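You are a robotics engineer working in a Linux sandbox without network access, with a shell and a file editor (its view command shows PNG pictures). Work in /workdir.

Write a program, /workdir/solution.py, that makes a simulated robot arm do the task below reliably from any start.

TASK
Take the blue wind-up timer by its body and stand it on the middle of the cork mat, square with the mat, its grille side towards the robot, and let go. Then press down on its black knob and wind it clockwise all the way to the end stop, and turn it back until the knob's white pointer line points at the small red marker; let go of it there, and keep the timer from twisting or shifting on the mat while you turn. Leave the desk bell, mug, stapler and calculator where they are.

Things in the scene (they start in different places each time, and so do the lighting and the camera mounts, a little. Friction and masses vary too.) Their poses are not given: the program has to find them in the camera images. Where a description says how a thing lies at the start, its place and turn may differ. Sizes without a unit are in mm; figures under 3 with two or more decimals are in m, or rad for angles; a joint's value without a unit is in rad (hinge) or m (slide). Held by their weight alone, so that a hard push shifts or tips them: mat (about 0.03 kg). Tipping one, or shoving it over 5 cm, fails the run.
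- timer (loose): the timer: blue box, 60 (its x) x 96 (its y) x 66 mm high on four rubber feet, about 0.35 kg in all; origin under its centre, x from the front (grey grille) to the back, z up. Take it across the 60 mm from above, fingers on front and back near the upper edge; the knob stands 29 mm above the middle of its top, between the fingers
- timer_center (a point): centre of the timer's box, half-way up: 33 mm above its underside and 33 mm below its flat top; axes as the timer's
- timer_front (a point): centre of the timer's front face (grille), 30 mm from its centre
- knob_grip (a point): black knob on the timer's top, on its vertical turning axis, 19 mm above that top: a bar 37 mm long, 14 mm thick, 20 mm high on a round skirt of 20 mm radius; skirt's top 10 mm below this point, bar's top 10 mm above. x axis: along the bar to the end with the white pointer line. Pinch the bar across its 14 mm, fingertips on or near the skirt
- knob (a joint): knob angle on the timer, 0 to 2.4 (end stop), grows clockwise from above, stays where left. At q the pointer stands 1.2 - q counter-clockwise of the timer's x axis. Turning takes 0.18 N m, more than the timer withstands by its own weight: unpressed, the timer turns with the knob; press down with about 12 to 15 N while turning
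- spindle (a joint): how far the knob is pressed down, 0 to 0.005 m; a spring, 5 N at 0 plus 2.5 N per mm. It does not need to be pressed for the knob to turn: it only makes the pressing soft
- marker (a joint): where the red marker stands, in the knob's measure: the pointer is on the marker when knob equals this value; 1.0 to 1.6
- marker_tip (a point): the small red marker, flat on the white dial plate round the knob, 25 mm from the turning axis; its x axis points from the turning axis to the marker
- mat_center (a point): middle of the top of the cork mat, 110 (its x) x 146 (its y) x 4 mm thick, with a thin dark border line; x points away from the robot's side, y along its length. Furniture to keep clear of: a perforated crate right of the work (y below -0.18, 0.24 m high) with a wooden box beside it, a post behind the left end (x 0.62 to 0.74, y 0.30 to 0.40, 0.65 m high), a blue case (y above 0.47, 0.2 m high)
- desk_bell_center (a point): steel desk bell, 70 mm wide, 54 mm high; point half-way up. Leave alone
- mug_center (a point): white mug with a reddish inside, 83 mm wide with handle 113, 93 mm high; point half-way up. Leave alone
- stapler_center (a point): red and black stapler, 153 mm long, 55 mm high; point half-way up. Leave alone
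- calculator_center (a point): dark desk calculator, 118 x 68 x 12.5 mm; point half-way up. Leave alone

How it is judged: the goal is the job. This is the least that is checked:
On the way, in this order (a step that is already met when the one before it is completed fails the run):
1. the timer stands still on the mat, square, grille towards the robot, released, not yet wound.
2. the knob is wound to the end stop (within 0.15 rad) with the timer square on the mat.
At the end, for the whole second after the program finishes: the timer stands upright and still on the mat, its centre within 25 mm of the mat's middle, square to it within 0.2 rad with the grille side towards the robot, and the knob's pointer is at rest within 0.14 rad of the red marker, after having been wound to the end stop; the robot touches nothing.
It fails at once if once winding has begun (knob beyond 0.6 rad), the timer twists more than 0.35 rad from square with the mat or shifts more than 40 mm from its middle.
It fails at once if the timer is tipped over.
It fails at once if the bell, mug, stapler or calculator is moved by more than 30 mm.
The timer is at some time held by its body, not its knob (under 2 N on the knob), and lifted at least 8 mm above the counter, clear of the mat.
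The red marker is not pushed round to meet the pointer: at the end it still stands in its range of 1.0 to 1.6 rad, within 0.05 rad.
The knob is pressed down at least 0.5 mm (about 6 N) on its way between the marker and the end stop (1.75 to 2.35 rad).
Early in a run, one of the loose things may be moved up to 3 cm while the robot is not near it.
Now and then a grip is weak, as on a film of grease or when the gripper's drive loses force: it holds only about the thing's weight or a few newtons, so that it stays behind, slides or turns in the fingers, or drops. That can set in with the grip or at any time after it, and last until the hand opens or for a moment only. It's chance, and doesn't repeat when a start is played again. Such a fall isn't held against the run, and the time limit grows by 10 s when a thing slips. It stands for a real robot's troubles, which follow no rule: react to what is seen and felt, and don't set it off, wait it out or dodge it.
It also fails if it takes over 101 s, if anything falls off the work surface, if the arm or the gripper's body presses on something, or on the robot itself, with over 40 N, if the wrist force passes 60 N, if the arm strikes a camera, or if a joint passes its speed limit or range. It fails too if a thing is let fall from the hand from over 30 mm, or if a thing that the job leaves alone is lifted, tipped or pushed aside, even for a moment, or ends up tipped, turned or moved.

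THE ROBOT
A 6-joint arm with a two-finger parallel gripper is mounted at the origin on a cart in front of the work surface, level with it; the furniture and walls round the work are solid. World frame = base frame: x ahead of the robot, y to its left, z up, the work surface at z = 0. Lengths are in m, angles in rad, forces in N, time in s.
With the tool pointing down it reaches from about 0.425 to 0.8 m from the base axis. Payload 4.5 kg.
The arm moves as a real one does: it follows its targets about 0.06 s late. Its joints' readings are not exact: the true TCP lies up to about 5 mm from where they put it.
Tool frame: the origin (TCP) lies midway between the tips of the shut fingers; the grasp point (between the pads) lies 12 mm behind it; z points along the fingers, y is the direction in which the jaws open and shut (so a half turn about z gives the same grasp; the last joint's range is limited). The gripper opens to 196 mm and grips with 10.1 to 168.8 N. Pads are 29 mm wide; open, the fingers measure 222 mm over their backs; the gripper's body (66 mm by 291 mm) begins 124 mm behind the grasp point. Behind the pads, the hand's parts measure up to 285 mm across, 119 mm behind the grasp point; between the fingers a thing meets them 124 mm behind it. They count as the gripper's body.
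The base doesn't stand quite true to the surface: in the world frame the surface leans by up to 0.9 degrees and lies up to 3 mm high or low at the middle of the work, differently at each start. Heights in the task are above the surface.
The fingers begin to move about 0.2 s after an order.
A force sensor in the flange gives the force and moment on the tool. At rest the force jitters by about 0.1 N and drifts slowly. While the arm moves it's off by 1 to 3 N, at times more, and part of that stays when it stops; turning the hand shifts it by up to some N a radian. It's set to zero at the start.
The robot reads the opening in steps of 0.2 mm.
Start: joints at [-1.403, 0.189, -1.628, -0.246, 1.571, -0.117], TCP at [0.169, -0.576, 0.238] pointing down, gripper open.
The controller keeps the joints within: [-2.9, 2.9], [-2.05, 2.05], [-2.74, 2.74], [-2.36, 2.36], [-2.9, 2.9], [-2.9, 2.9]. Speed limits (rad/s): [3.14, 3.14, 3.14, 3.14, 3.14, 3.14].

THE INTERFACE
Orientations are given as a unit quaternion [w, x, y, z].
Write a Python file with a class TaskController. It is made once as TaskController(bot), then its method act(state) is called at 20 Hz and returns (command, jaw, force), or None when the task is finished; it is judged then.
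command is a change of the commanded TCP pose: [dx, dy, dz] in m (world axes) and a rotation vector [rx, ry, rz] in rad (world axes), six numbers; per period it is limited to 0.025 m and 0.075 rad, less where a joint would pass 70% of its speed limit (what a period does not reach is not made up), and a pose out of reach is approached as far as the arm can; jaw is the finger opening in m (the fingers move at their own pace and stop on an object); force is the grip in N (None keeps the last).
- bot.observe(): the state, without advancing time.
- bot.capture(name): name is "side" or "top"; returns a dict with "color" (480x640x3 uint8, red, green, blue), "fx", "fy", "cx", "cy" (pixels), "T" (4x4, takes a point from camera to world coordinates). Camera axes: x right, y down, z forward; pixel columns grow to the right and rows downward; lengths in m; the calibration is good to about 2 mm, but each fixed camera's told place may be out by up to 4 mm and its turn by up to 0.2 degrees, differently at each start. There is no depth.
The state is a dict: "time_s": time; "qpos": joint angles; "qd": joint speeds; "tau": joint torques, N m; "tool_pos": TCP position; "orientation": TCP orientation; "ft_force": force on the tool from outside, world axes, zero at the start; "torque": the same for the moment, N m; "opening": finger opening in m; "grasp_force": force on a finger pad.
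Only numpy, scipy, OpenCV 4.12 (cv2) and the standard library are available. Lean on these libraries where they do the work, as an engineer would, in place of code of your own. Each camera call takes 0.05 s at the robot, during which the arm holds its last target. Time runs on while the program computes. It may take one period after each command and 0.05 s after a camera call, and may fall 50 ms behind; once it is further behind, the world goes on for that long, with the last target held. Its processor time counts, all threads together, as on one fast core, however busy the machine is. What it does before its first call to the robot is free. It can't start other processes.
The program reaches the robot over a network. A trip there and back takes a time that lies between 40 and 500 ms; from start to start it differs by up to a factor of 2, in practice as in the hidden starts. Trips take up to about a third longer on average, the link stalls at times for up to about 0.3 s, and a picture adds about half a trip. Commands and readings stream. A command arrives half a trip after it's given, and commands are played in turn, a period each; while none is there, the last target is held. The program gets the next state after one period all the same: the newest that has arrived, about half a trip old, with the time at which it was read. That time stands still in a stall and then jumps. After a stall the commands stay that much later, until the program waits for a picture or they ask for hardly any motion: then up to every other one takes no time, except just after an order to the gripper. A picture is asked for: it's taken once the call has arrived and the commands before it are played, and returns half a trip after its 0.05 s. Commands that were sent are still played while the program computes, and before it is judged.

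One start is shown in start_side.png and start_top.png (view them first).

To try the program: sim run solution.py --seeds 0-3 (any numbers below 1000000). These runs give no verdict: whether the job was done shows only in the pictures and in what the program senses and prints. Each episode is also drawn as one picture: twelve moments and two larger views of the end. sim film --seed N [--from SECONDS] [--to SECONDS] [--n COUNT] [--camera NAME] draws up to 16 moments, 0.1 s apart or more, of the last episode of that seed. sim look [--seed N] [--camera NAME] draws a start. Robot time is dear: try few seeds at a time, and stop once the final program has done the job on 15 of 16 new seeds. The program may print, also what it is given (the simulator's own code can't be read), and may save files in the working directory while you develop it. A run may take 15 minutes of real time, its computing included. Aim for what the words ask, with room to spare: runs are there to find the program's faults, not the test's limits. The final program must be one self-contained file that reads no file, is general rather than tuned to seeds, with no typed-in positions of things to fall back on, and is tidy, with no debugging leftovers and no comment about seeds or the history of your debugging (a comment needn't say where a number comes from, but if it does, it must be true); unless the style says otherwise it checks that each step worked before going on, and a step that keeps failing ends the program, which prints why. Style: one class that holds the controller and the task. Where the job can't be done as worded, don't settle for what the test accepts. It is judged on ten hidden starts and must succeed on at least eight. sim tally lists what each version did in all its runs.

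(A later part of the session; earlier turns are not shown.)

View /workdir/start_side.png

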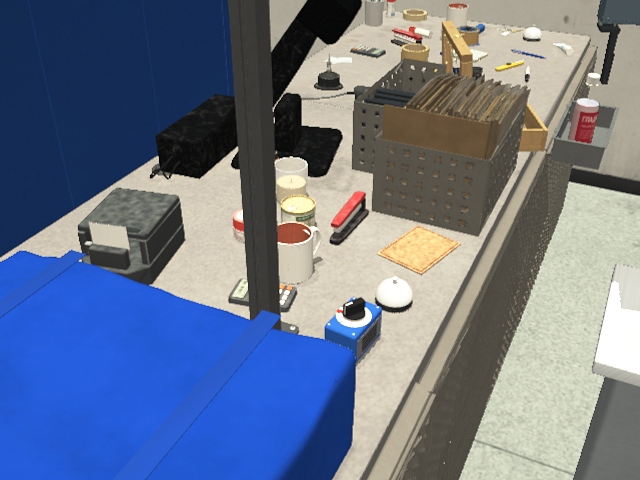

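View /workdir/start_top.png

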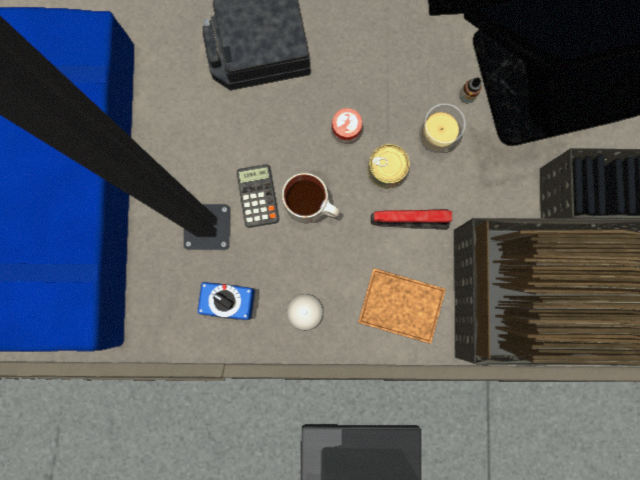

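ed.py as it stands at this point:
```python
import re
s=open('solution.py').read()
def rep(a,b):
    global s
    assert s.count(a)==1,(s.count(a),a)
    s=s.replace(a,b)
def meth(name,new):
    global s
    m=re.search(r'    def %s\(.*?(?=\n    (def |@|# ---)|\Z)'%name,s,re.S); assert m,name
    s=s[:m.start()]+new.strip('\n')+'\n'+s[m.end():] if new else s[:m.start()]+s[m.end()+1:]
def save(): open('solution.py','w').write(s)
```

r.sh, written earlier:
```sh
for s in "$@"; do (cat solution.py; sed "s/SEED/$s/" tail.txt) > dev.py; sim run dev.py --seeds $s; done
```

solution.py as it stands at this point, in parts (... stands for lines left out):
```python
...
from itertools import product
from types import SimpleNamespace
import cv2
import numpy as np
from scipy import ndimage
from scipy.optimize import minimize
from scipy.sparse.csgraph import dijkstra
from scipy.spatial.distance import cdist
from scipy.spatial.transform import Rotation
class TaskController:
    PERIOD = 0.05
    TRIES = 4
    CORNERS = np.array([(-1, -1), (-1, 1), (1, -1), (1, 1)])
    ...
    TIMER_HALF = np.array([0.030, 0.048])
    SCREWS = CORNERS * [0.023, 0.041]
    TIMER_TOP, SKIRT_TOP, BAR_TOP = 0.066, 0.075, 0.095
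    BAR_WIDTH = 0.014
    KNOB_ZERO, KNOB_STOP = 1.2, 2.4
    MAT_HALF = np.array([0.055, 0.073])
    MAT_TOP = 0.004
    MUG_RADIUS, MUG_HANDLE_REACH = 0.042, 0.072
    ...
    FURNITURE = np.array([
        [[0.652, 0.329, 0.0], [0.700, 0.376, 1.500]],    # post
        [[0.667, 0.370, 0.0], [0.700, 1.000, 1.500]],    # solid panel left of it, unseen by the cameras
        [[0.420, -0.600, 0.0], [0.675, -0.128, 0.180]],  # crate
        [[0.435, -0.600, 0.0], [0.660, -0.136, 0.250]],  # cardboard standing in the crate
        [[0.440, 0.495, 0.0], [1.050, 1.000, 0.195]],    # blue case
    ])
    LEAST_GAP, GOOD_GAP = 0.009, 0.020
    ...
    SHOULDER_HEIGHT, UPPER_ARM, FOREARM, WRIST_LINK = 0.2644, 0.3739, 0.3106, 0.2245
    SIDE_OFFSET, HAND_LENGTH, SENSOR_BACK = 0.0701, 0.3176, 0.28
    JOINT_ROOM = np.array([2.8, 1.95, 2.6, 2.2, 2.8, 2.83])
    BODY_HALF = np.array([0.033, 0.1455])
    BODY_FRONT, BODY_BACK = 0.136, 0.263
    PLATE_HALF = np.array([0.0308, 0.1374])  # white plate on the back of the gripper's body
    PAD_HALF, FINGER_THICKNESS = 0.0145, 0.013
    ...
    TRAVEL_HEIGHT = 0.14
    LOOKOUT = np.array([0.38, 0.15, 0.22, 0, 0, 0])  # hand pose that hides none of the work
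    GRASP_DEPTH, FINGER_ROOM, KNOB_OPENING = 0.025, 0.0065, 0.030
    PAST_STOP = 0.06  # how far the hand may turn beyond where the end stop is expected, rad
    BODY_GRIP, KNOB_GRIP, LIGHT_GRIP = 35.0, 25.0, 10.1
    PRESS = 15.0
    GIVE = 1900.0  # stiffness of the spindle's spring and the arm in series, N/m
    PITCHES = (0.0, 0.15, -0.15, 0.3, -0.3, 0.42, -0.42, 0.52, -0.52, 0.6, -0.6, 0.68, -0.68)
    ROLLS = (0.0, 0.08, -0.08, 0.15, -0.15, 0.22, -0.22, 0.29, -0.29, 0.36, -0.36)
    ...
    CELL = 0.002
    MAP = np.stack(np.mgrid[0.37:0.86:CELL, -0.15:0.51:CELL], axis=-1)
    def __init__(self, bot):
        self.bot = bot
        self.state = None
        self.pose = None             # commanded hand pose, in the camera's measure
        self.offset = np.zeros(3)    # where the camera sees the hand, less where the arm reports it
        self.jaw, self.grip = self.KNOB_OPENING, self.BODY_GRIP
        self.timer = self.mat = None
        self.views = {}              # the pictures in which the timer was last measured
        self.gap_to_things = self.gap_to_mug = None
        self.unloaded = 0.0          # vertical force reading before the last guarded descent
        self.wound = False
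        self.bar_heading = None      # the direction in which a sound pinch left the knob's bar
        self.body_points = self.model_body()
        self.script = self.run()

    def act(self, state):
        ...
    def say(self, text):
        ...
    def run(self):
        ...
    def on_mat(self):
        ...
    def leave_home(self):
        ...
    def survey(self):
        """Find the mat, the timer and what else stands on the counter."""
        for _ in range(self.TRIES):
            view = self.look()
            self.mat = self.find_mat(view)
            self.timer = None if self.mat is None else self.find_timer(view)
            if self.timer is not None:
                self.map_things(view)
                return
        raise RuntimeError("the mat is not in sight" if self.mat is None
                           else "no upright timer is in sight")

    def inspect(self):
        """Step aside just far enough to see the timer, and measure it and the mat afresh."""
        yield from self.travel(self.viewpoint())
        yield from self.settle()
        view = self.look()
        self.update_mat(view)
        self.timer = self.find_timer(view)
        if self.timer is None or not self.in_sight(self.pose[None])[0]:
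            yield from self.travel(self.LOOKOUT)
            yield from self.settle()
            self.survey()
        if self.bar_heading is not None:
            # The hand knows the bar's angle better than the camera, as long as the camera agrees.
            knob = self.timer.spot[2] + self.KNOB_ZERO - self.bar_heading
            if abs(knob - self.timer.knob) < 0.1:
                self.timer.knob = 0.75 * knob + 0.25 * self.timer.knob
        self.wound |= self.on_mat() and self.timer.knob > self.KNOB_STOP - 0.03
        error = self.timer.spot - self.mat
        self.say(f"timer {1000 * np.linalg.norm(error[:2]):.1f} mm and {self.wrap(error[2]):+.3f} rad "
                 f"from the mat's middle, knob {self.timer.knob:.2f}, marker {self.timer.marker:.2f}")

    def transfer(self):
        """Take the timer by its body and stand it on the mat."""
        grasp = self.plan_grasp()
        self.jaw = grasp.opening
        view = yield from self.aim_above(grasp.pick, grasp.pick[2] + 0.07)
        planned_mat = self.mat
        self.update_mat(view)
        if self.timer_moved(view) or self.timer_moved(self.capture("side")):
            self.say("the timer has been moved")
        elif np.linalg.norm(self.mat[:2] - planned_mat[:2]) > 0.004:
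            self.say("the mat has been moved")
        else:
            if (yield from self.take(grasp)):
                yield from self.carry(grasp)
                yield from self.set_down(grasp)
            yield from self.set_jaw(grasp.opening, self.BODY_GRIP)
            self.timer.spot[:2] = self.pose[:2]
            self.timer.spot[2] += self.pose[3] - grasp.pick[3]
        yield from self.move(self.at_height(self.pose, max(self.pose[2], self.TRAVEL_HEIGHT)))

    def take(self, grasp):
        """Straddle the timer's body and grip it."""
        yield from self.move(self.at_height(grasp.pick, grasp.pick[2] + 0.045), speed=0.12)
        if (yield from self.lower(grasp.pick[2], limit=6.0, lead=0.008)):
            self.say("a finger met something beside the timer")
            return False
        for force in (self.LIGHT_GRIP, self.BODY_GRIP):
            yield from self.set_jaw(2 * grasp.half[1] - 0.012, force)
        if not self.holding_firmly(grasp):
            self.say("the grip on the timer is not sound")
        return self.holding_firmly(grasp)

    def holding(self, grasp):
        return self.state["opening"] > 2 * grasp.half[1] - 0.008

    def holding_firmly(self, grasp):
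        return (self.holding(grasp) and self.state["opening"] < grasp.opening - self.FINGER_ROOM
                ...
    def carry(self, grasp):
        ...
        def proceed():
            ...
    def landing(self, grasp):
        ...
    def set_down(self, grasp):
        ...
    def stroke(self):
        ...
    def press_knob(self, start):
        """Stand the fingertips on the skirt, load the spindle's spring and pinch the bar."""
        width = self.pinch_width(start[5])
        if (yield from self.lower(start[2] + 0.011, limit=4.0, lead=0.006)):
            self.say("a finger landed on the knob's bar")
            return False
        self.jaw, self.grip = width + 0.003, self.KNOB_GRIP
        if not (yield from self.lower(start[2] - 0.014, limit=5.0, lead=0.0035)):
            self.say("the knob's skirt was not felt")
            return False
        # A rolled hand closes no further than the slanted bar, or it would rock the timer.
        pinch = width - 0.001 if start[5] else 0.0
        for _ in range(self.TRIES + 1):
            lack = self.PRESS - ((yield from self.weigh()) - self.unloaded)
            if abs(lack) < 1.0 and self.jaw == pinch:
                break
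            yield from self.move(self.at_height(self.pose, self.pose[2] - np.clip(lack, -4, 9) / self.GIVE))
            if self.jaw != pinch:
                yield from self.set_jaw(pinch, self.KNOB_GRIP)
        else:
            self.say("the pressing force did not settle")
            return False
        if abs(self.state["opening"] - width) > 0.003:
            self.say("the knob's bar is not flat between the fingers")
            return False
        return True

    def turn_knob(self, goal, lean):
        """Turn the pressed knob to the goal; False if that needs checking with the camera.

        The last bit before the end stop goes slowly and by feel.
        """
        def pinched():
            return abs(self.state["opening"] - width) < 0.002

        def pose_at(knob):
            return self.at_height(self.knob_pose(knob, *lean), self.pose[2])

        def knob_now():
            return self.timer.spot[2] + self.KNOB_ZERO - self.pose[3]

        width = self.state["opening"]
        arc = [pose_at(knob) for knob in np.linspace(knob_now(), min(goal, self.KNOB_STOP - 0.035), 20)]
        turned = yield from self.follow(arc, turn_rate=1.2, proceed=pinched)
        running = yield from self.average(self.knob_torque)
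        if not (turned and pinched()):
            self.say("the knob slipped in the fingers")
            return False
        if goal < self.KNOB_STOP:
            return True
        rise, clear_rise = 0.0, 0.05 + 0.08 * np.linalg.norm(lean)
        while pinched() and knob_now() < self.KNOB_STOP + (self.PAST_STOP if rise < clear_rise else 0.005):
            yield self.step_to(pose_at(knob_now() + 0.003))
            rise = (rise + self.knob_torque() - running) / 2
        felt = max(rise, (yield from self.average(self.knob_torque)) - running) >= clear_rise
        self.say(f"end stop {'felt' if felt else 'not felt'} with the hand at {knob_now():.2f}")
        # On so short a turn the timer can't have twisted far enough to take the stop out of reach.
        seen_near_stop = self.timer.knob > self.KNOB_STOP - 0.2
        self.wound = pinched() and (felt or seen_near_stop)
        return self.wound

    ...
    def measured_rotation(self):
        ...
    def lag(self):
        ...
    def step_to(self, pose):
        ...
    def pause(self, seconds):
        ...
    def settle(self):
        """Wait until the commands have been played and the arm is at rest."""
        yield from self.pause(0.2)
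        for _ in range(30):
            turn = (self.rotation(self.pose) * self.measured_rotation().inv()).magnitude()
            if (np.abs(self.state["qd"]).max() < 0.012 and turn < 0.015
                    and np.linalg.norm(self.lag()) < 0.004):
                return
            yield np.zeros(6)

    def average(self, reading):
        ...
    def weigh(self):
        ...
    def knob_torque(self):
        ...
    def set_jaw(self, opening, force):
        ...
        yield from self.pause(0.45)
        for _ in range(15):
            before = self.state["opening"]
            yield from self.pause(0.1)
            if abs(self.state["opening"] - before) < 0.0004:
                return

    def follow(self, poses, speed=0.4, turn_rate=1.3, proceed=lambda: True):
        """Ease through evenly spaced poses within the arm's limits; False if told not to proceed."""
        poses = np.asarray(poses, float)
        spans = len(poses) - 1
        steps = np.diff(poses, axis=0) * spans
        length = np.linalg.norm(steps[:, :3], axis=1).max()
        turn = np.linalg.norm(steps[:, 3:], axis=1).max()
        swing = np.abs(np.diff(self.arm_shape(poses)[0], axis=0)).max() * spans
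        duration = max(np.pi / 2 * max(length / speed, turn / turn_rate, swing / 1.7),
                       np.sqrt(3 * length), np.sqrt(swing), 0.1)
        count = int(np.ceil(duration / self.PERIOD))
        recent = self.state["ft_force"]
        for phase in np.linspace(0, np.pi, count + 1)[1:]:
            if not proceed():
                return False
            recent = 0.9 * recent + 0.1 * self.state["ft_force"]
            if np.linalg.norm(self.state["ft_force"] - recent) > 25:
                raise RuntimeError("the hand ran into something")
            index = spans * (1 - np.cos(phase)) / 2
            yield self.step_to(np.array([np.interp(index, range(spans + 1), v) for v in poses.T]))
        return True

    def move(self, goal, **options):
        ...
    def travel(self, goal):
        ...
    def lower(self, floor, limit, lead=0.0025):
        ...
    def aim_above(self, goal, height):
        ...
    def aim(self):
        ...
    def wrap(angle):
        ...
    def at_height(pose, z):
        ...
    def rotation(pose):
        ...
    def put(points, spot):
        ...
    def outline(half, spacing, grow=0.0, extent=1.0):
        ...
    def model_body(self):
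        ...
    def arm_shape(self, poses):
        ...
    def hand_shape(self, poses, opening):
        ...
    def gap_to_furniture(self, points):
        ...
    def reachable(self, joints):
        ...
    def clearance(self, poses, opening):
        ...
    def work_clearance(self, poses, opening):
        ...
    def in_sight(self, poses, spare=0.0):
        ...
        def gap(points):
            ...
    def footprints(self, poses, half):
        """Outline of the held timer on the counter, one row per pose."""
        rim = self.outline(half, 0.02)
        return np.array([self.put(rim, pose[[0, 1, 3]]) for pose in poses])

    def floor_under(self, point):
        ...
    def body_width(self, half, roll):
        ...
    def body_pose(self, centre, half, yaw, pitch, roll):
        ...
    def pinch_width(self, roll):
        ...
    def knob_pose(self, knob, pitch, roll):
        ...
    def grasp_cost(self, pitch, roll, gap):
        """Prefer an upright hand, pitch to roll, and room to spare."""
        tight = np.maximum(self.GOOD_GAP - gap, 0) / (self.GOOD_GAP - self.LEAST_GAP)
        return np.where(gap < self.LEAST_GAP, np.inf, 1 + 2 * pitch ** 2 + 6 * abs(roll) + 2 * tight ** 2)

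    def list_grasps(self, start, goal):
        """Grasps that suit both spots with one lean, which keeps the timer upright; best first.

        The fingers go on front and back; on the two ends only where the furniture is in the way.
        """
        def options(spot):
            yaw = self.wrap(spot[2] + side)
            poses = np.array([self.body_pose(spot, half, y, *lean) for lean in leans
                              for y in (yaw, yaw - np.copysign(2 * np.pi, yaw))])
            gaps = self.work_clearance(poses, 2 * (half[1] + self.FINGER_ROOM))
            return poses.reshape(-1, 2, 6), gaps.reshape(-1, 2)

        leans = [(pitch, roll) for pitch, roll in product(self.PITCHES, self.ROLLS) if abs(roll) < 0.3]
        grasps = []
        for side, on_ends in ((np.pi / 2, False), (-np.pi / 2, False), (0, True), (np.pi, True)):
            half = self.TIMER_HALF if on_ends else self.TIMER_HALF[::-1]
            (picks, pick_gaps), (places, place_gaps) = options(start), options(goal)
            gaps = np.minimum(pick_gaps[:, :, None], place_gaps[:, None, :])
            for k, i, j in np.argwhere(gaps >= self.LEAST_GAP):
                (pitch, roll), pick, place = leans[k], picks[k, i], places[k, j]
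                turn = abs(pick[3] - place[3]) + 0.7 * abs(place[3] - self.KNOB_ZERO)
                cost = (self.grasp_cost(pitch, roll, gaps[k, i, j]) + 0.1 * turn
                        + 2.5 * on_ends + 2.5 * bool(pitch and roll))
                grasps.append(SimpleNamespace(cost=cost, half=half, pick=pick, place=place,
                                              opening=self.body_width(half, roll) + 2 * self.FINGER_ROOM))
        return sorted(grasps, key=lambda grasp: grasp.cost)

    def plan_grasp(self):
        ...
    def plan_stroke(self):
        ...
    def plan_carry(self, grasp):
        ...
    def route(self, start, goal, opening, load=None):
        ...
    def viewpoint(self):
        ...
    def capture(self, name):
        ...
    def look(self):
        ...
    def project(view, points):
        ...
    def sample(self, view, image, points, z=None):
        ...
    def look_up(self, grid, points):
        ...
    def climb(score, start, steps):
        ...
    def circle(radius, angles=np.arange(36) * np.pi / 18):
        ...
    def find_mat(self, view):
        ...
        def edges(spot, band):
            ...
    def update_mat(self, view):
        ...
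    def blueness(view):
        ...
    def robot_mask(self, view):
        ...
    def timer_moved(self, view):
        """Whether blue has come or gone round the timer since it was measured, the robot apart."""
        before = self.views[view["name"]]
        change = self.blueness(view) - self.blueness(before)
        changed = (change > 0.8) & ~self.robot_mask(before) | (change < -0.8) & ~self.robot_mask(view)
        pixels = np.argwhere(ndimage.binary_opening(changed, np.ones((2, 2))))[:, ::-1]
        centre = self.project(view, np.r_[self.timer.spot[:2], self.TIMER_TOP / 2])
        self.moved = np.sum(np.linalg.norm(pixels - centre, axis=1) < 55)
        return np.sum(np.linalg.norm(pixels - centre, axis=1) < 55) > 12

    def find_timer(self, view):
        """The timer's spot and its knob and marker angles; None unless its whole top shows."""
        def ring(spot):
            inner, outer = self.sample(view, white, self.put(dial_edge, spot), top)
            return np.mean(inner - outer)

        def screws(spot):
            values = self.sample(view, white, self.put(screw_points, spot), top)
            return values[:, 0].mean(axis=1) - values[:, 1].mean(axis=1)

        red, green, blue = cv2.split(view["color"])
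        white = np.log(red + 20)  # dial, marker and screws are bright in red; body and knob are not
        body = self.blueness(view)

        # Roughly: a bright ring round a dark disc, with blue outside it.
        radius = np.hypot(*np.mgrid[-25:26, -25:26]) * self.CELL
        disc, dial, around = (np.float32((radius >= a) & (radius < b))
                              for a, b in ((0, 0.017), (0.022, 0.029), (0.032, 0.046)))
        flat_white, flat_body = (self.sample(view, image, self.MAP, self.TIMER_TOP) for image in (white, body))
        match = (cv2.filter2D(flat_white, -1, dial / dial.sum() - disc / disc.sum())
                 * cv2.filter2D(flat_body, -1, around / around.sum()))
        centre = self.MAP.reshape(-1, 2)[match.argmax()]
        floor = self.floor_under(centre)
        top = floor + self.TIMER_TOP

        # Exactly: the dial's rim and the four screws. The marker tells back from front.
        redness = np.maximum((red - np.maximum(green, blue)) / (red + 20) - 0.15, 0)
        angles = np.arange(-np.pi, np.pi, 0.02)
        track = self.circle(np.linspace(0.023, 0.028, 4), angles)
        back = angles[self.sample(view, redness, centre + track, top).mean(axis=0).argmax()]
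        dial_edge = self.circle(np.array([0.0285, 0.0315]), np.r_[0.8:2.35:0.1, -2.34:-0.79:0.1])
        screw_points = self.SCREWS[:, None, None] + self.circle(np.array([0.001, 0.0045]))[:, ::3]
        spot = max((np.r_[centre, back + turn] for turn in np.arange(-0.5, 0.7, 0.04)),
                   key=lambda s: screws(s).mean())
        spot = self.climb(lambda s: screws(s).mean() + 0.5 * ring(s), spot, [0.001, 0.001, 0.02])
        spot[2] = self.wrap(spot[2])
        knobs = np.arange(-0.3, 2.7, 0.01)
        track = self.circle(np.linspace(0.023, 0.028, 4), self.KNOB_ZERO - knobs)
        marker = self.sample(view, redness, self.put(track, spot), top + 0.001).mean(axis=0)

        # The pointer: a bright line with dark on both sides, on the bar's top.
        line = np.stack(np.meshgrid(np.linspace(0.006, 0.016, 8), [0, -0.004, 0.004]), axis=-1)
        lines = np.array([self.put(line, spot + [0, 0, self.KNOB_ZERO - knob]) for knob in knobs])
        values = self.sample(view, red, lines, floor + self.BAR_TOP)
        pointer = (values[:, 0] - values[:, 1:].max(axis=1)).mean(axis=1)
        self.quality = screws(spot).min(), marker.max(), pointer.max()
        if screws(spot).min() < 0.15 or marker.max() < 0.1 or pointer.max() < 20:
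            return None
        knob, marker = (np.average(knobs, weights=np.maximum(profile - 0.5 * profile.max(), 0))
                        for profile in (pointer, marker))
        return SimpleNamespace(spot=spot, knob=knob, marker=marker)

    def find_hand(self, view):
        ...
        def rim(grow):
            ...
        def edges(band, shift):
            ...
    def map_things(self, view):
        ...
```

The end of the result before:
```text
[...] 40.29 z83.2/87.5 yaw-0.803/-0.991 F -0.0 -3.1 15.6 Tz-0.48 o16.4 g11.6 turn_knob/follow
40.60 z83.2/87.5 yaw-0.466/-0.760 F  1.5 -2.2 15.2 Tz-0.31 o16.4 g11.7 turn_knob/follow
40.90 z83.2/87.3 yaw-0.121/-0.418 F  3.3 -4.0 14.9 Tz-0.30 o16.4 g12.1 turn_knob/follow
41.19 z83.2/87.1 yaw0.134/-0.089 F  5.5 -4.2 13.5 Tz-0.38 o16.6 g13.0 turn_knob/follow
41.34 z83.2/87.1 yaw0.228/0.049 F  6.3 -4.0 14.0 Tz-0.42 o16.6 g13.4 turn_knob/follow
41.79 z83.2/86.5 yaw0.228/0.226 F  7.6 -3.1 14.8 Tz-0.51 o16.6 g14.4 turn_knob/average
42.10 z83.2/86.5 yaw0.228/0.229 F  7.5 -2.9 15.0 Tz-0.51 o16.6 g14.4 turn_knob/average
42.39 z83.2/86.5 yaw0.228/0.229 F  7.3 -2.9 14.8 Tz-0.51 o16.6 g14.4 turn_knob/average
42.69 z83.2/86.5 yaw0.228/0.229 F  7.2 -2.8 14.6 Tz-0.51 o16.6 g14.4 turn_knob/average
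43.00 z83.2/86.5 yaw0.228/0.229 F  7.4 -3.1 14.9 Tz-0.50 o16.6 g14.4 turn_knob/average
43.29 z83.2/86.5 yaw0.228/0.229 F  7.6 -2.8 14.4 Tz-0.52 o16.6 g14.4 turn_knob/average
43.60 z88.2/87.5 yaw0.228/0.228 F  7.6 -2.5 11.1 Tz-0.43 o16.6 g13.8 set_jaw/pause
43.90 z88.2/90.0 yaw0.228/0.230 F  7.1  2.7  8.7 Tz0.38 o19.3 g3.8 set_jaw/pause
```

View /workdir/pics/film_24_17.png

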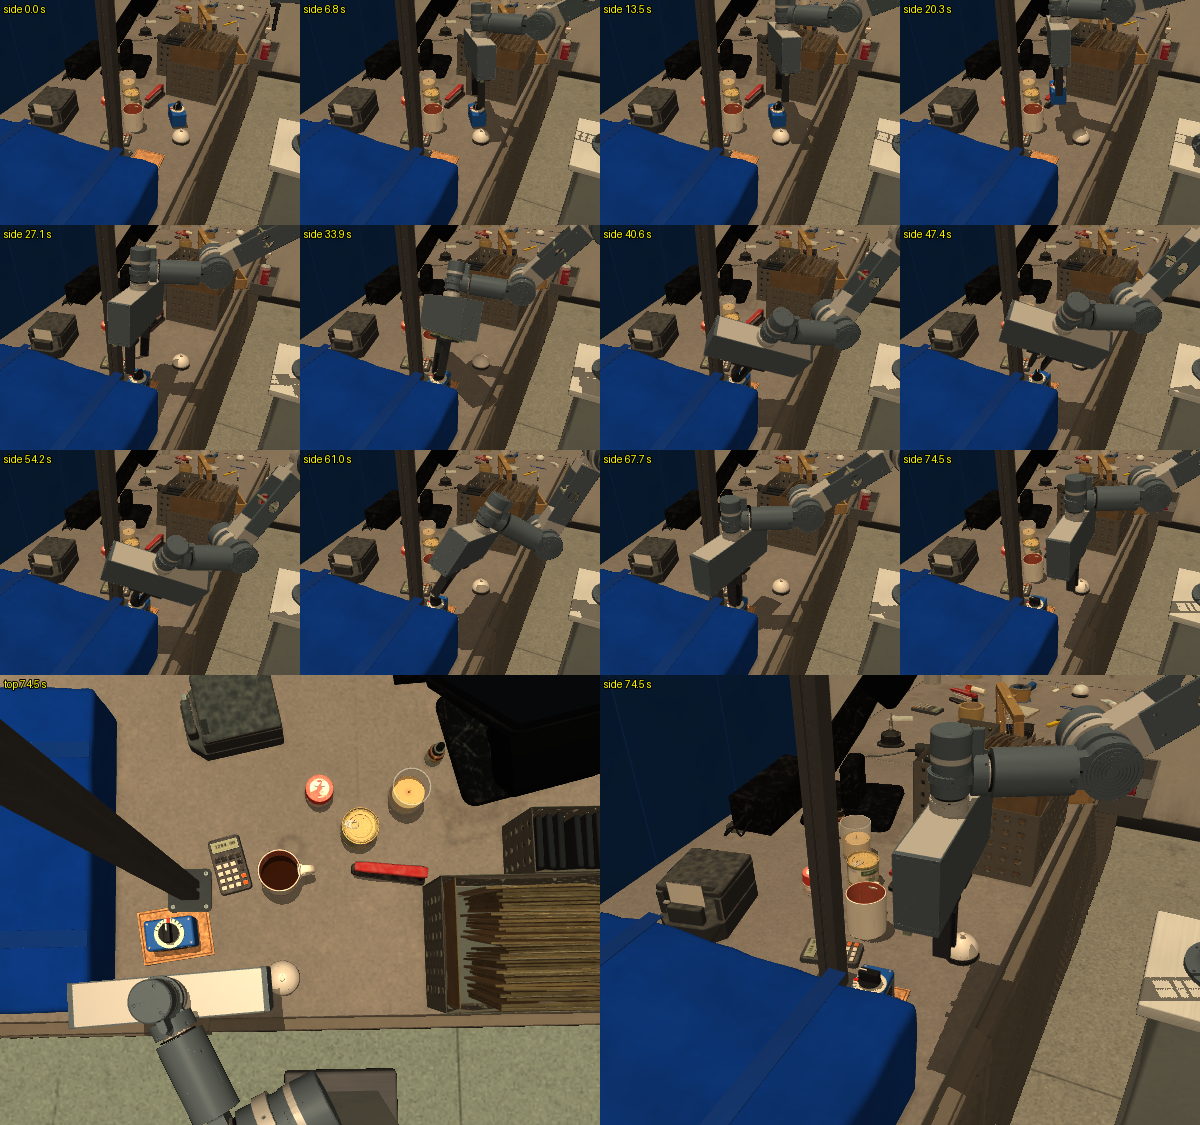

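```bash
cd /workdir; cat > e6.py <<'E'
from ed import *
rep("np.linalg.norm(self.lag()) < 0.004","np.linalg.norm(self.lag()) < 0.007")
rep("        self.quality = screws(spot).min(), marker.max(), pointer.max()\n","")
rep("        self.moved = np.sum(np.linalg.norm(pixels - centre, axis=1) < 55)\n","")
rep('''proceed=lambda: True):
        """Ease through evenly spaced poses within the arm's limits; False if told not to proceed."""''','''proceed=lambda: True, adjust=lambda pose: pose):
        """Ease through evenly spaced poses within the arm's limits; False if told not to proceed."""''')
rep("            yield self.step_to(np.array([np.interp(index, range(spans + 1), v) for v in poses.T]))","""            pose = np.array([np.interp(index, range(spans + 1), values) for values in poses.T])
            yield self.step_to(adjust(pose))""")
rep("turn_rate=1.2, proceed=pinched)","turn_rate=1.0, proceed=pinched, adjust=self.keep_pressed)")
rep("self.step_to(pose_at(knob_now() + 0.003))","self.step_to(self.keep_pressed(pose_at(knob_now() + 0.003)))")
rep('''            return False
        return True

    def turn_knob''','''            return False
        self.pressed_height = self.pose[2]
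        return True

    def keep_pressed(self, pose):
        """The pose at a height that holds the press; the spring does most of it, as the sensor drifts."""
        excess = self.state["ft_force"][2] - self.unloaded - self.PRESS
        step = np.clip(0.1 * (excess - np.clip(excess, -1.5, 2.0)) / self.GIVE, -0.0002, 0.0002)
        height = np.clip(self.pose[2] + step, self.pressed_height - 0.0015, self.pressed_height + 0.002)
        return self.at_height(pose, height)

    def turn_knob''')
rep("        self.wound = False\n","        self.pressed_height = None   # commanded height at which the knob was pressed as it should be\n        self.wound = False\n")
rep('''            self.mat = self.find_mat(view)
            self.timer = None''','''            self.update_mat(view)
            self.timer = None''')
rep("        self.jaw = grasp.opening\n","        self.jaw, self.bar_heading = grasp.opening, None\n")
rep('''            for k, i, j in np.argwhere''','''            tips = self.footprints(picks[:, 0], [self.PAD_HALF, half[1] + self.FINGER_ROOM + self.FINGER_THICKNESS])
            crowded = self.look_up(self.gap_to_things, tips).min(axis=1) < 0.001
            for k, i, j in np.argwhere''')
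rep("2.5 * bool(pitch and roll))","2.5 * bool(pitch and roll) + 5 * crowded[k])")
rep('''            tips = self.footprints(picks[:, 0], [self.PAD_HALF, half[1] + self.FINGER_ROOM + self.FINGER_THICKNESS])
''','''            backs = half[1] + self.FINGER_ROOM + self.FINGER_THICKNESS
            tips = self.footprints(picks[:, 0], [self.PAD_HALF, backs])
''')
rep("only where the furniture is in the way.","only where something is in the way.")
rep('"""Outline of the held timer on the counter, one row per pose."""','"""Outline on the counter of a rectangle centred in the hand, one row per pose."""')
save()
E
python3 e6.py; python3 -m pyflakes solution.py 2>&1 | head; awk 'length>110{print FILENAME": "FNR": "length}' solution.py; sed -n 1,420p solution.py; OMP_NUM_THREADS=1 python3 pt.py > pt.txt; for k in ENDS ROLL BOTH TURN FAIL; do grep -c $k pt.txt; done
```

```bash
cd /workdir; bash r.sh 100 101 102 103 104 105 | grep -vE "s    (mat|hand|moved)|^1 run"
```

```text
solution.py: 675: 111
solution.py: 834: 111
"""Stand the wind-up timer on the cork mat, wind it to the stop and set it to the red marker.

The program looks, does the next thing that is missing, and looks again. Everything is measured
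with the top camera, the hand included, so that the camera's and the arm's errors mostly cancel.

A hand pose is [x, y, z, yaw, pitch, roll] of the TCP. With all angles zero the fingers point down
and the jaws open along y. Pitch leans the hand about the jaw axis and roll leans it towards one
finger; both serve to keep the long gripper body clear of the furniture.
A spot is [x, y, yaw] of a thing on the counter.
"""
from itertools import product
from types import SimpleNamespace

import cv2
import numpy as np
from scipy import ndimage
from scipy.optimize import minimize
from scipy.sparse.csgraph import dijkstra
from scipy.spatial.distance import cdist
from scipy.spatial.transform import Rotation


class TaskController:
    PERIOD = 0.05
    TRIES = 4
    CORNERS = np.array([(-1, -1), (-1, 1), (1, -1), (1, 1)])

    # Things (m, rad); heights on the timer are above its underside.
    TIMER_HALF = np.array([0.030, 0.048])
    SCREWS = CORNERS * [0.023, 0.041]
    TIMER_TOP, SKIRT_TOP, BAR_TOP = 0.066, 0.075, 0.095
    BAR_WIDTH = 0.014
    KNOB_ZERO, KNOB_STOP = 1.2, 2.4
    MAT_HALF = np.array([0.055, 0.073])
    MAT_TOP = 0.004
    MUG_RADIUS, MUG_HANDLE_REACH = 0.042, 0.072

    # Fixed furniture: lower and upper corners.
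    FURNITURE = np.array([
        [[0.652, 0.329, 0.0], [0.700, 0.376, 1.500]],    # post
        [[0.667, 0.370, 0.0], [0.700, 1.000, 1.500]],    # solid panel left of it, unseen by the cameras
        [[0.420, -0.600, 0.0], [0.675, -0.128, 0.180]],  # crate
        [[0.435, -0.600, 0.0], [0.660, -0.136, 0.250]],  # cardboard standing in the crate
        [[0.440, 0.495, 0.0], [1.050, 1.000, 0.195]],    # blue case
    ])
    LEAST_GAP, GOOD_GAP = 0.009, 0.020

    # Robot (m); distances on the hand are behind the TCP.
    SHOULDER_HEIGHT, UPPER_ARM, FOREARM, WRIST_LINK = 0.2644, 0.3739, 0.3106, 0.2245
    SIDE_OFFSET, HAND_LENGTH, SENSOR_BACK = 0.0701, 0.3176, 0.28
    JOINT_ROOM = np.array([2.8, 1.95, 2.6, 2.2, 2.8, 2.83])
    BODY_HALF = np.array([0.033, 0.1455])
    BODY_FRONT, BODY_BACK = 0.136, 0.263
    PLATE_HALF = np.array([0.0308, 0.1374])  # white plate on the back of the gripper's body
    PAD_HALF, FINGER_THICKNESS = 0.0145, 0.013

    # Handling (m, N).
    TRAVEL_HEIGHT = 0.14
    LOOKOUT = np.array([0.38, 0.15, 0.22, 0, 0, 0])  # hand pose that hides none of the work
    GRASP_DEPTH, FINGER_ROOM, KNOB_OPENING = 0.025, 0.0065, 0.030
    PAST_STOP = 0.06  # how far the hand may turn beyond where the end stop is expected, rad
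    BODY_GRIP, KNOB_GRIP, LIGHT_GRIP = 35.0, 25.0, 10.1
    PRESS = 15.0
    GIVE = 1900.0  # stiffness of the spindle's spring and the arm in series, N/m
    PITCHES = (0.0, 0.15, -0.15, 0.3, -0.3, 0.42, -0.42, 0.52, -0.52, 0.6, -0.6, 0.68, -0.68)
    ROLLS = (0.0, 0.08, -0.08, 0.15, -0.15, 0.22, -0.22, 0.29, -0.29, 0.36, -0.36)

    # The counter as a map of 2 mm cells, rows along x and columns along y.
    CELL = 0.002
    MAP = np.stack(np.mgrid[0.37:0.86:CELL, -0.15:0.51:CELL], axis=-1)

    def __init__(self, bot):
        self.bot = bot
        self.state = None
        self.pose = None             # commanded hand pose, in the camera's measure
        self.offset = np.zeros(3)    # where the camera sees the hand, less where the arm reports it
        self.jaw, self.grip = self.KNOB_OPENING, self.BODY_GRIP
        self.timer = self.mat = None
        self.views = {}              # the pictures in which the timer was last measured
        self.gap_to_things = self.gap_to_mug = None
        self.unloaded = 0.0          # vertical force reading before the last guarded descent
        self.pressed_height = None   # commanded height at which the knob was pressed as it should be
        self.wound = False
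        self.bar_heading = None      # the direction in which a sound pinch left the knob's bar
        self.body_points = self.model_body()
        self.script = self.run()

    def act(self, state):
        self.state = state
        try:
            return next(self.script), self.jaw, self.grip
        except StopIteration:
            self.say("done")
        except RuntimeError as reason:
            self.say(f"giving up: {reason}")
        return None

    def say(self, text):
        print(f"{self.state['time_s']:5.1f} s  {text}")

    # ------------------------------------------------------------------ the task

    def run(self):
        yield from self.leave_home()
        self.survey()
        transfers = strokes = 0
        while True:
            if not self.on_mat():
                transfers += 1
                if transfers > self.TRIES + 1:
                    raise RuntimeError("the timer could not be stood square on the mat")
                yield from self.transfer()
            elif not self.wound or abs(self.timer.knob - self.timer.marker) > 0.06:
                strokes += 1
                if strokes > self.TRIES + 3:
                    raise RuntimeError("the knob could not be wound and set to the marker")
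                yield from self.stroke()
            else:
                return
            yield from self.inspect()

    def on_mat(self):
        """Whether the timer is centred and square; once it is being wound, small drift may stay."""
        shift, twist = (0.015, 0.12) if self.timer.knob > 0.6 else (0.010, 0.06)
        error = self.timer.spot - self.mat
        return np.linalg.norm(error[:2]) < shift and abs(self.wrap(error[2])) < twist

    def leave_home(self):
        """Swing over the crate to the counter's edge, where the arm hides nothing."""
        heading = self.measured_rotation().apply([1, 0, 0])
        self.pose = np.r_[self.state["tool_pos"], np.arctan2(heading[1], heading[0]), 0, 0]
        yield from self.move([0.33, -0.36, 0.36, -0.7, 0, 0])
        yield from self.move(self.LOOKOUT)
        yield from self.settle()

    def survey(self):
        """Find the mat, the timer and what else stands on the counter."""
        for _ in range(self.TRIES):
            view = self.look()
            self.update_mat(view)
            self.timer = None if self.mat is None else self.find_timer(view)
            if self.timer is not None:
                self.map_things(view)
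                return
        raise RuntimeError("the mat is not in sight" if self.mat is None
                           else "no upright timer is in sight")

    def inspect(self):
        """Step aside just far enough to see the timer, and measure it and the mat afresh."""
        yield from self.travel(self.viewpoint())
        yield from self.settle()
        view = self.look()
        self.update_mat(view)
        self.timer = self.find_timer(view)
        if self.timer is None or not self.in_sight(self.pose[None])[0]:
            yield from self.travel(self.LOOKOUT)
            yield from self.settle()
            self.survey()
        if self.bar_heading is not None:
            # The hand knows the bar's angle better than the camera, as long as the camera agrees.
            knob = self.timer.spot[2] + self.KNOB_ZERO - self.bar_heading
            if abs(knob - self.timer.knob) < 0.1:
                self.timer.knob = 0.75 * knob + 0.25 * self.timer.knob
        self.wound |= self.on_mat() and self.timer.knob > self.KNOB_STOP - 0.03
        error = self.timer.spot - self.mat
        self.say(f"timer {1000 * np.linalg.norm(error[:2]):.1f} mm and {self.wrap(error[2]):+.3f} rad "
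                 f"from the mat's middle, knob {self.timer.knob:.2f}, marker {self.timer.marker:.2f}")

    def transfer(self):
        """Take the timer by its body and stand it on the mat."""
        grasp = self.plan_grasp()
        self.jaw, self.bar_heading = grasp.opening, None
        view = yield from self.aim_above(grasp.pick, grasp.pick[2] + 0.07)
        planned_mat = self.mat
        self.update_mat(view)
        if self.timer_moved(view) or self.timer_moved(self.capture("side")):
            self.say("the timer has been moved")
        elif np.linalg.norm(self.mat[:2] - planned_mat[:2]) > 0.004:
            self.say("the mat has been moved")
        else:
            if (yield from self.take(grasp)):
                yield from self.carry(grasp)
                yield from self.set_down(grasp)
            yield from self.set_jaw(grasp.opening, self.BODY_GRIP)
            self.timer.spot[:2] = self.pose[:2]
            self.timer.spot[2] += self.pose[3] - grasp.pick[3]
        yield from self.move(self.at_height(self.pose, max(self.pose[2], self.TRAVEL_HEIGHT)))

    def take(self, grasp):
        """Straddle the timer's body and grip it."""
        yield from self.move(self.at_height(grasp.pick, grasp.pick[2] + 0.045), speed=0.12)
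        if (yield from self.lower(grasp.pick[2], limit=6.0, lead=0.008)):
            self.say("a finger met something beside the timer")
            return False
        for force in (self.LIGHT_GRIP, self.BODY_GRIP):
            yield from self.set_jaw(2 * grasp.half[1] - 0.012, force)
        if not self.holding_firmly(grasp):
            self.say("the grip on the timer is not sound")
        return self.holding_firmly(grasp)

    def holding(self, grasp):
        return self.state["opening"] > 2 * grasp.half[1] - 0.008

    def holding_firmly(self, grasp):
        return (self.holding(grasp) and self.state["opening"] < grasp.opening - self.FINGER_ROOM
                and self.state["grasp_force"] > 0.7 * self.BODY_GRIP)

    def carry(self, grasp):
        """Bring the timer over the mat; if the grip weakens, only as far as the first free place."""
        def proceed():
            if self.holding_firmly(grasp) or not self.holding(grasp):
                return self.holding(grasp)
            below = self.landing(grasp)[None]
            return (self.look_up(self.gap_to_things, self.footprints(below, grasp.half)).min() < 0.04
                    and np.linalg.norm(self.pose[:2] - grasp.pick[:2]) > 0.005
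                    or self.clearance(below, grasp.opening)[0] < self.LEAST_GAP)

        for pose in grasp.way:
            if not (yield from self.move(pose, speed=0.25, proceed=proceed)):
                self.say("the timer is slipping")
                return
        yield from self.aim()

    def landing(self, grasp):
        """The pose straight below the hand at which the held timer would stand."""
        return self.at_height(self.pose, self.body_pose(self.pose, grasp.half, *self.pose[3:])[2])

    def set_down(self, grasp):
        """Lower the timer until the surface takes its weight."""
        height = self.landing(grasp)[2]
        above = self.at_height(self.pose, min(self.pose[2], height + 0.022))
        if not (yield from self.move(above, speed=0.2, proceed=lambda: self.holding(grasp))):
            self.say("the timer has left the fingers")
        elif not (yield from self.lower(height - 0.012, limit=4.5)):
            self.say("the timer was not felt to touch down")

    def stroke(self):
        """Pinch the knob, press it and turn it as far as one grasp allows."""
        lean, goals = self.plan_stroke()
        start = self.knob_pose(self.timer.knob, *lean)
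        self.jaw, self.bar_heading = self.KNOB_OPENING, None
        yield from self.aim_above(start, start[2] + 0.032)
        if (yield from self.press_knob(start)):
            for goal in goals:
                if not (yield from self.turn_knob(goal, lean)):
                    break
            else:
                self.bar_heading = self.pose[3]
        # Ease the press and open only a little: fingertips sliding on the skirt would drag the timer.
        yield from self.move(self.at_height(self.pose, self.pose[2] + 0.005))
        yield from self.set_jaw(max(self.state["opening"], self.pinch_width(lean[1])) + 0.004, self.KNOB_GRIP)
        yield from self.move(self.at_height(self.pose, self.TRAVEL_HEIGHT), speed=0.15)

    def press_knob(self, start):
        """Stand the fingertips on the skirt, load the spindle's spring and pinch the bar."""
        width = self.pinch_width(start[5])
        if (yield from self.lower(start[2] + 0.011, limit=4.0, lead=0.006)):
            self.say("a finger landed on the knob's bar")
            return False
        self.jaw, self.grip = width + 0.003, self.KNOB_GRIP
        if not (yield from self.lower(start[2] - 0.014, limit=5.0, lead=0.0035)):
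            self.say("the knob's skirt was not felt")
            return False
        # A rolled hand closes no further than the slanted bar, or it would rock the timer.
        pinch = width - 0.001 if start[5] else 0.0
        for _ in range(self.TRIES + 1):
            lack = self.PRESS - ((yield from self.weigh()) - self.unloaded)
            if abs(lack) < 1.0 and self.jaw == pinch:
                break
            yield from self.move(self.at_height(self.pose, self.pose[2] - np.clip(lack, -4, 9) / self.GIVE))
            if self.jaw != pinch:
                yield from self.set_jaw(pinch, self.KNOB_GRIP)
        else:
            self.say("the pressing force did not settle")
            return False
        if abs(self.state["opening"] - width) > 0.003:
            self.say("the knob's bar is not flat between the fingers")
            return False
        self.pressed_height = self.pose[2]
        return True

    def keep_pressed(self, pose):
        """The pose at a height that holds the press; the spring does most of it, as the sensor drifts."""
        excess = self.state["ft_force"][2] - self.unloaded - self.PRESS
        step = np.clip(0.1 * (excess - np.clip(excess, -1.5, 2.0)) / self.GIVE, -0.0002, 0.0002)
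        height = np.clip(self.pose[2] + step, self.pressed_height - 0.0015, self.pressed_height + 0.002)
        return self.at_height(pose, height)

    def turn_knob(self, goal, lean):
        """Turn the pressed knob to the goal; False if that needs checking with the camera.

        The last bit before the end stop goes slowly and by feel.
        """
        def pinched():
            return abs(self.state["opening"] - width) < 0.002

        def pose_at(knob):
            return self.at_height(self.knob_pose(knob, *lean), self.pose[2])

        def knob_now():
            return self.timer.spot[2] + self.KNOB_ZERO - self.pose[3]

        width = self.state["opening"]
        arc = [pose_at(knob) for knob in np.linspace(knob_now(), min(goal, self.KNOB_STOP - 0.035), 20)]
        turned = yield from self.follow(arc, turn_rate=1.0, proceed=pinched, adjust=self.keep_pressed)
        running = yield from self.average(self.knob_torque)
        if not (turned and pinched()):
            self.say("the knob slipped in the fingers")
            return False
        if goal < self.KNOB_STOP:
            return True
        rise, clear_rise = 0.0, 0.05 + 0.08 * np.linalg.norm(lean)
        while pinched() and knob_now() < self.KNOB_STOP + (self.PAST_STOP if rise < clear_rise else 0.005):
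            yield self.step_to(self.keep_pressed(pose_at(knob_now() + 0.003)))
            rise = (rise + self.knob_torque() - running) / 2
        felt = max(rise, (yield from self.average(self.knob_torque)) - running) >= clear_rise
        self.say(f"end stop {'felt' if felt else 'not felt'} with the hand at {knob_now():.2f}")
        # On so short a turn the timer can't have twisted far enough to take the stop out of reach.
        seen_near_stop = self.timer.knob > self.KNOB_STOP - 0.2
        self.wound = pinched() and (felt or seen_near_stop)
        return self.wound

    # ------------------------------------------------------------------ motion

    def measured_rotation(self):
        return Rotation.from_quat(np.roll(self.state["orientation"], -1))

    def lag(self):
        """How far the measured TCP is behind the commanded one."""
        return self.pose[:3] - self.offset - self.state["tool_pos"]

    def step_to(self, pose):
        turn = self.rotation(pose) * self.rotation(self.pose).inv()
        command = np.r_[pose[:3] - self.pose[:3], turn.as_rotvec()]
        self.pose = np.array(pose, float)
        return command

    def pause(self, seconds):
        until = self.state["time_s"] + seconds
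        while self.state["time_s"] < until:
            yield np.zeros(6)

    def settle(self):
        """Wait until the commands have been played and the arm is at rest."""
        yield from self.pause(0.2)
        for _ in range(30):
            turn = (self.rotation(self.pose) * self.measured_rotation().inv()).magnitude()
            if (np.abs(self.state["qd"]).max() < 0.012 and turn < 0.015
                    and np.linalg.norm(self.lag()) < 0.007):
                return
            yield np.zeros(6)

    def average(self, reading):
        """Mean of a reading with the arm at rest."""
        yield from self.settle()
        values = [reading()]
        for _ in range(3):
            yield np.zeros(6)
            values.append(reading())
        return np.mean(values)

    def weigh(self):
        return (yield from self.average(lambda: self.state["ft_force"][2]))

    def knob_torque(self):
        """Moment on the tool about the vertical through the TCP."""
        lever = self.measured_rotation().apply([0, 0, self.SENSOR_BACK])
        return (self.state["torque"] - np.cross(lever, self.state["ft_force"]))[2]

    def set_jaw(self, opening, force):
        """Order the fingers and wait until they have stopped."""
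        self.jaw, self.grip = opening, force
        yield from self.pause(0.45)
        for _ in range(15):
            before = self.state["opening"]
            yield from self.pause(0.1)
            if abs(self.state["opening"] - before) < 0.0004:
                return

    def follow(self, poses, speed=0.4, turn_rate=1.3, proceed=lambda: True, adjust=lambda pose: pose):
        """Ease through evenly spaced poses within the arm's limits; False if told not to proceed."""
        poses = np.asarray(poses, float)
        spans = len(poses) - 1
        steps = np.diff(poses, axis=0) * spans
        length = np.linalg.norm(steps[:, :3], axis=1).max()
        turn = np.linalg.norm(steps[:, 3:], axis=1).max()
        swing = np.abs(np.diff(self.arm_shape(poses)[0], axis=0)).max() * spans
        duration = max(np.pi / 2 * max(length / speed, turn / turn_rate, swing / 1.7),
                       np.sqrt(3 * length), np.sqrt(swing), 0.1)
        count = int(np.ceil(duration / self.PERIOD))
        recent = self.state["ft_force"]
        for phase in np.linspace(0, np.pi, count + 1)[1:]:
            if not proceed():
                return False
            recent = 0.9 * recent + 0.1 * self.state["ft_force"]
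            if np.linalg.norm(self.state["ft_force"] - recent) > 25:
                raise RuntimeError("the hand ran into something")
            index = spans * (1 - np.cos(phase)) / 2
            pose = np.array([np.interp(index, range(spans + 1), values) for values in poses.T])
            yield self.step_to(adjust(pose))
        return True

    def move(self, goal, **options):
        return (yield from self.follow(np.linspace(self.pose, goal, 12), **options))

    def travel(self, goal):
        way = self.route(self.pose, goal, self.jaw)
        if way is None:
            raise RuntimeError("the hand has no way round the furniture")
        for pose in way[1:]:
            yield from self.move(pose)

    def lower(self, floor, limit, lead=0.0025):
        """Go down to the floor height; True if the force rose by the limit first.

        The command never leads the measured height by more than `lead`, which bounds the overshoot
        whatever the network's delay.
        """
        self.unloaded = yield from self.weigh()
        rest = self.lag()[2]
38
93
17
7
12
```

```text
seed 100: ran (57.1 s, 1.11 s of it while the program computed)
  peaks (forces smoothed over 0.04 s; joint_speed as a share of its limit): {'wrist_N': 20.73, 'joint_speed': 0.5}
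  printed:
      4.0 s    timer [0.5034 0.0436 2.7614] 0.273
      6.8 s  the mat has been moved
      8.6 s    timer [0.5033 0.0435 2.7615] 0.274
      8.6 s  timer 197.0 mm and +2.472 rad from the mat's middle, knob 0.27, marker 1.41
     26.0 s    timer [0.6158 0.205  0.2827] 0.331
     26.0 s  timer 3.5 mm and -0.002 rad from the mat's middle, knob 0.33, marker 1.43
     41.3 s  end stop not felt with the hand at 2.46
     44.0 s    timer [0.6159 0.2056 0.2691] 2.378
     44.0 s  timer 3.4 mm and -0.005 rad from the mat's middle, knob 2.38, marker 1.44
     55.6 s    timer [0.6173 0.2065 0.2836] 1.482
     55.6 s  timer 3.3 mm and -0.008 rad from the mat's middle, knob 1.46, marker 1.42
     55.6 s  done
seed 100 drawn, picture: /workdir/pics/film_27_100.png
seed 101: ran (43.66 s, 1.54 s of it while the program computed)
  peaks (forces smoothed over 0.04 s; joint_speed as a share of its limit): {'wrist_N': 16.23, 'joint_speed': 0.36}
  printed:
      4.2 s    timer [0.4866 0.3096 0.2399] 0.252
      7.8 s  the timer has been moved
      9.7 s    timer [0.463  0.2933 0.2407] 0.214
      9.7 s  timer 317.3 mm and +0.336 rad from the mat's middle, knob 0.21, marker 1.40
     25.0 s    timer [ 0.6627  0.0486 -0.1042] 0.26
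     25.0 s  timer 2.0 mm and -0.008 rad from the mat's middle, knob 0.26, marker 1.39
     37.1 s  end stop felt with the hand at 2.42
     42.2 s    timer [ 0.6624  0.0489 -0.1107] 1.393
     42.2 s  timer 1.8 mm and -0.002 rad from the mat's middle, knob 1.39, marker 1.39
     42.2 s  done
seed 101 drawn, picture: /workdir/pics/film_28_101.png
seed 102: ran (43.13 s, 1.31 s of it while the program computed)
  peaks (forces smoothed over 0.04 s; joint_speed as a share of its limit): {'wrist_N': 15.85, 'joint_speed': 0.44}
  printed:
      3.9 s    timer [ 0.6297  0.1282 -1.3494] 0.222
      6.4 s  the timer has been moved
      8.2 s    timer [ 0.6087  0.1233 -1.3511] 0.208
      9.6 s    timer [ 0.6087  0.1232 -1.3513] 0.207
      9.6 s  timer 151.4 mm and -1.397 rad from the mat's middle, knob 0.21, marker 1.08
     24.0 s    timer [0.4876 0.2182 0.041 ] 0.208
     24.0 s  timer 3.5 mm and -0.004 rad from the mat's middle, knob 0.21, marker 1.07
     36.4 s  end stop felt with the hand at 2.44
     41.6 s    timer [0.4874 0.2191 0.0226] 1.076
     41.6 s  timer 3.8 mm and -0.006 rad from the mat's middle, knob 1.06, marker 1.08
     41.6 s  done
seed 102 drawn, picture: /workdir/pics/film_29_102.png
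seed 103: ran (86.77 s, 1.7 s of it while the program computed)
  peaks (forces smoothed over 0.04 s; joint_speed as a share of its limit): {'wrist_N': 15.65, 'joint_speed': 0.43}
  printed:
      4.3 s    timer [ 0.6572  0.1897 -2.2453] 0.14
     24.5 s    timer [0.5491 0.0964 0.1094] 0.127
     24.5 s  timer 19.4 mm and -0.013 rad from the mat's middle, knob 0.13, marker 1.09
     26.6 s  the mat has been moved
     28.3 s    timer [0.5491 0.0964 0.1095] 0.128
     28.3 s  timer 22.7 mm and -0.016 rad from the mat's middle, knob 0.13, marker 1.09
     34.5 s  the grip on the timer is not sound
     37.2 s    timer [0.5474 0.0963 0.1086] 0.139
     37.2 s  timer 22.9 mm and -0.014 rad from the mat's middle, knob 0.14, marker 1.10
     52.2 s    timer [0.5655 0.1102 0.1134] 0.156
     52.2 s  timer 0.6 mm and -0.009 rad from the mat's middle, knob 0.16, marker 1.08
     66.0 s  end stop not felt with the hand at 2.46
     69.3 s    timer [ 0.5647  0.1141 -0.0117] 2.337
     69.3 s  timer 0.5 mm and -0.000 rad from the mat's middle, knob 2.34, marker 1.10
     79.4 s  end stop felt with the hand at 2.45
     85.2 s    timer [0.5669 0.1163 0.0336] 1.151
     85.2 s  timer 0.5 mm and -0.003 rad from the mat's middle, knob 1.14, marker 1.10
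     85.2 s  done
seed 103 drawn, picture: /workdir/pics/film_30_103.png
seed 104: ran (57.78 s, 1.31 s of it while the program computed)
  peaks (forces smoothed over 0.04 s; joint_speed as a share of its limit): {'wrist_N': 18.73, 'joint_speed': 0.4}
  printed:
      3.9 s    timer [ 0.6184 -0.011  -1.7722] 0.17
      7.7 s  the mat has been moved
      9.4 s    timer [ 0.6183 -0.011  -1.7722] 0.17
      9.4 s  timer 296.1 mm and -1.710 rad from the mat's middle, knob 0.17, marker 1.11
     26.6 s    timer [ 0.5566  0.2829 -0.0613] 0.207
     26.6 s  timer 3.4 mm and +0.001 rad from the mat's middle, knob 0.21, marker 1.13
     40.0 s  end stop not felt with the hand at 2.46
     42.7 s    timer [ 0.5558  0.2843 -0.1013] 2.364
     42.7 s  timer 3.9 mm and -0.028 rad from the mat's middle, knob 2.36, marker 1.08
     51.0 s  end stop felt with the hand at 2.41
     56.3 s    timer [ 0.5577  0.2865 -0.0397] 1.209
     56.3 s  timer 3.8 mm and -0.028 rad from the mat's middle, knob 1.16, marker 1.10
     56.3 s  done
seed 104 drawn, picture: /workdir/pics/film_31_104.png
seed 105: ran (60.57 s, 1.86 s of it while the program computed)
  peaks (forces smoothed over 0.04 s; joint_speed as a share of its limit): {'wrist_N': 48.19, 'joint_speed': 0.49}
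  printed:
      4.0 s    timer [0.4689 0.0024 0.2206] 0.085
      8.0 s  the mat has been moved
      9.8 s    timer [0.4688 0.0024 0.2207] 0.084
      9.8 s  timer 382.9 mm and +0.195 rad from the mat's middle, knob 0.08, marker 1.44
     25.4 s    timer [ 0.4675  0.0021 -0.3826] 0.097
     25.4 s  timer 383.4 mm and -0.408 rad from the mat's middle, knob 0.10, marker 1.44
     41.2 s    timer [0.5424 0.3795 0.0158] 0.103
     41.2 s  timer 2.3 mm and -0.009 rad from the mat's middle, knob 0.10, marker 1.42
     54.5 s  end stop felt with the hand at 2.41
     59.1 s    timer [ 0.5416  0.3843 -0.0126] 1.422
     59.1 s  timer 3.2 mm and +0.020 rad from the mat's middle, knob 1.40, marker 1.43
     59.1 s  done
seed 105 drawn, picture: /workdir/pics/film_32_105.png
```

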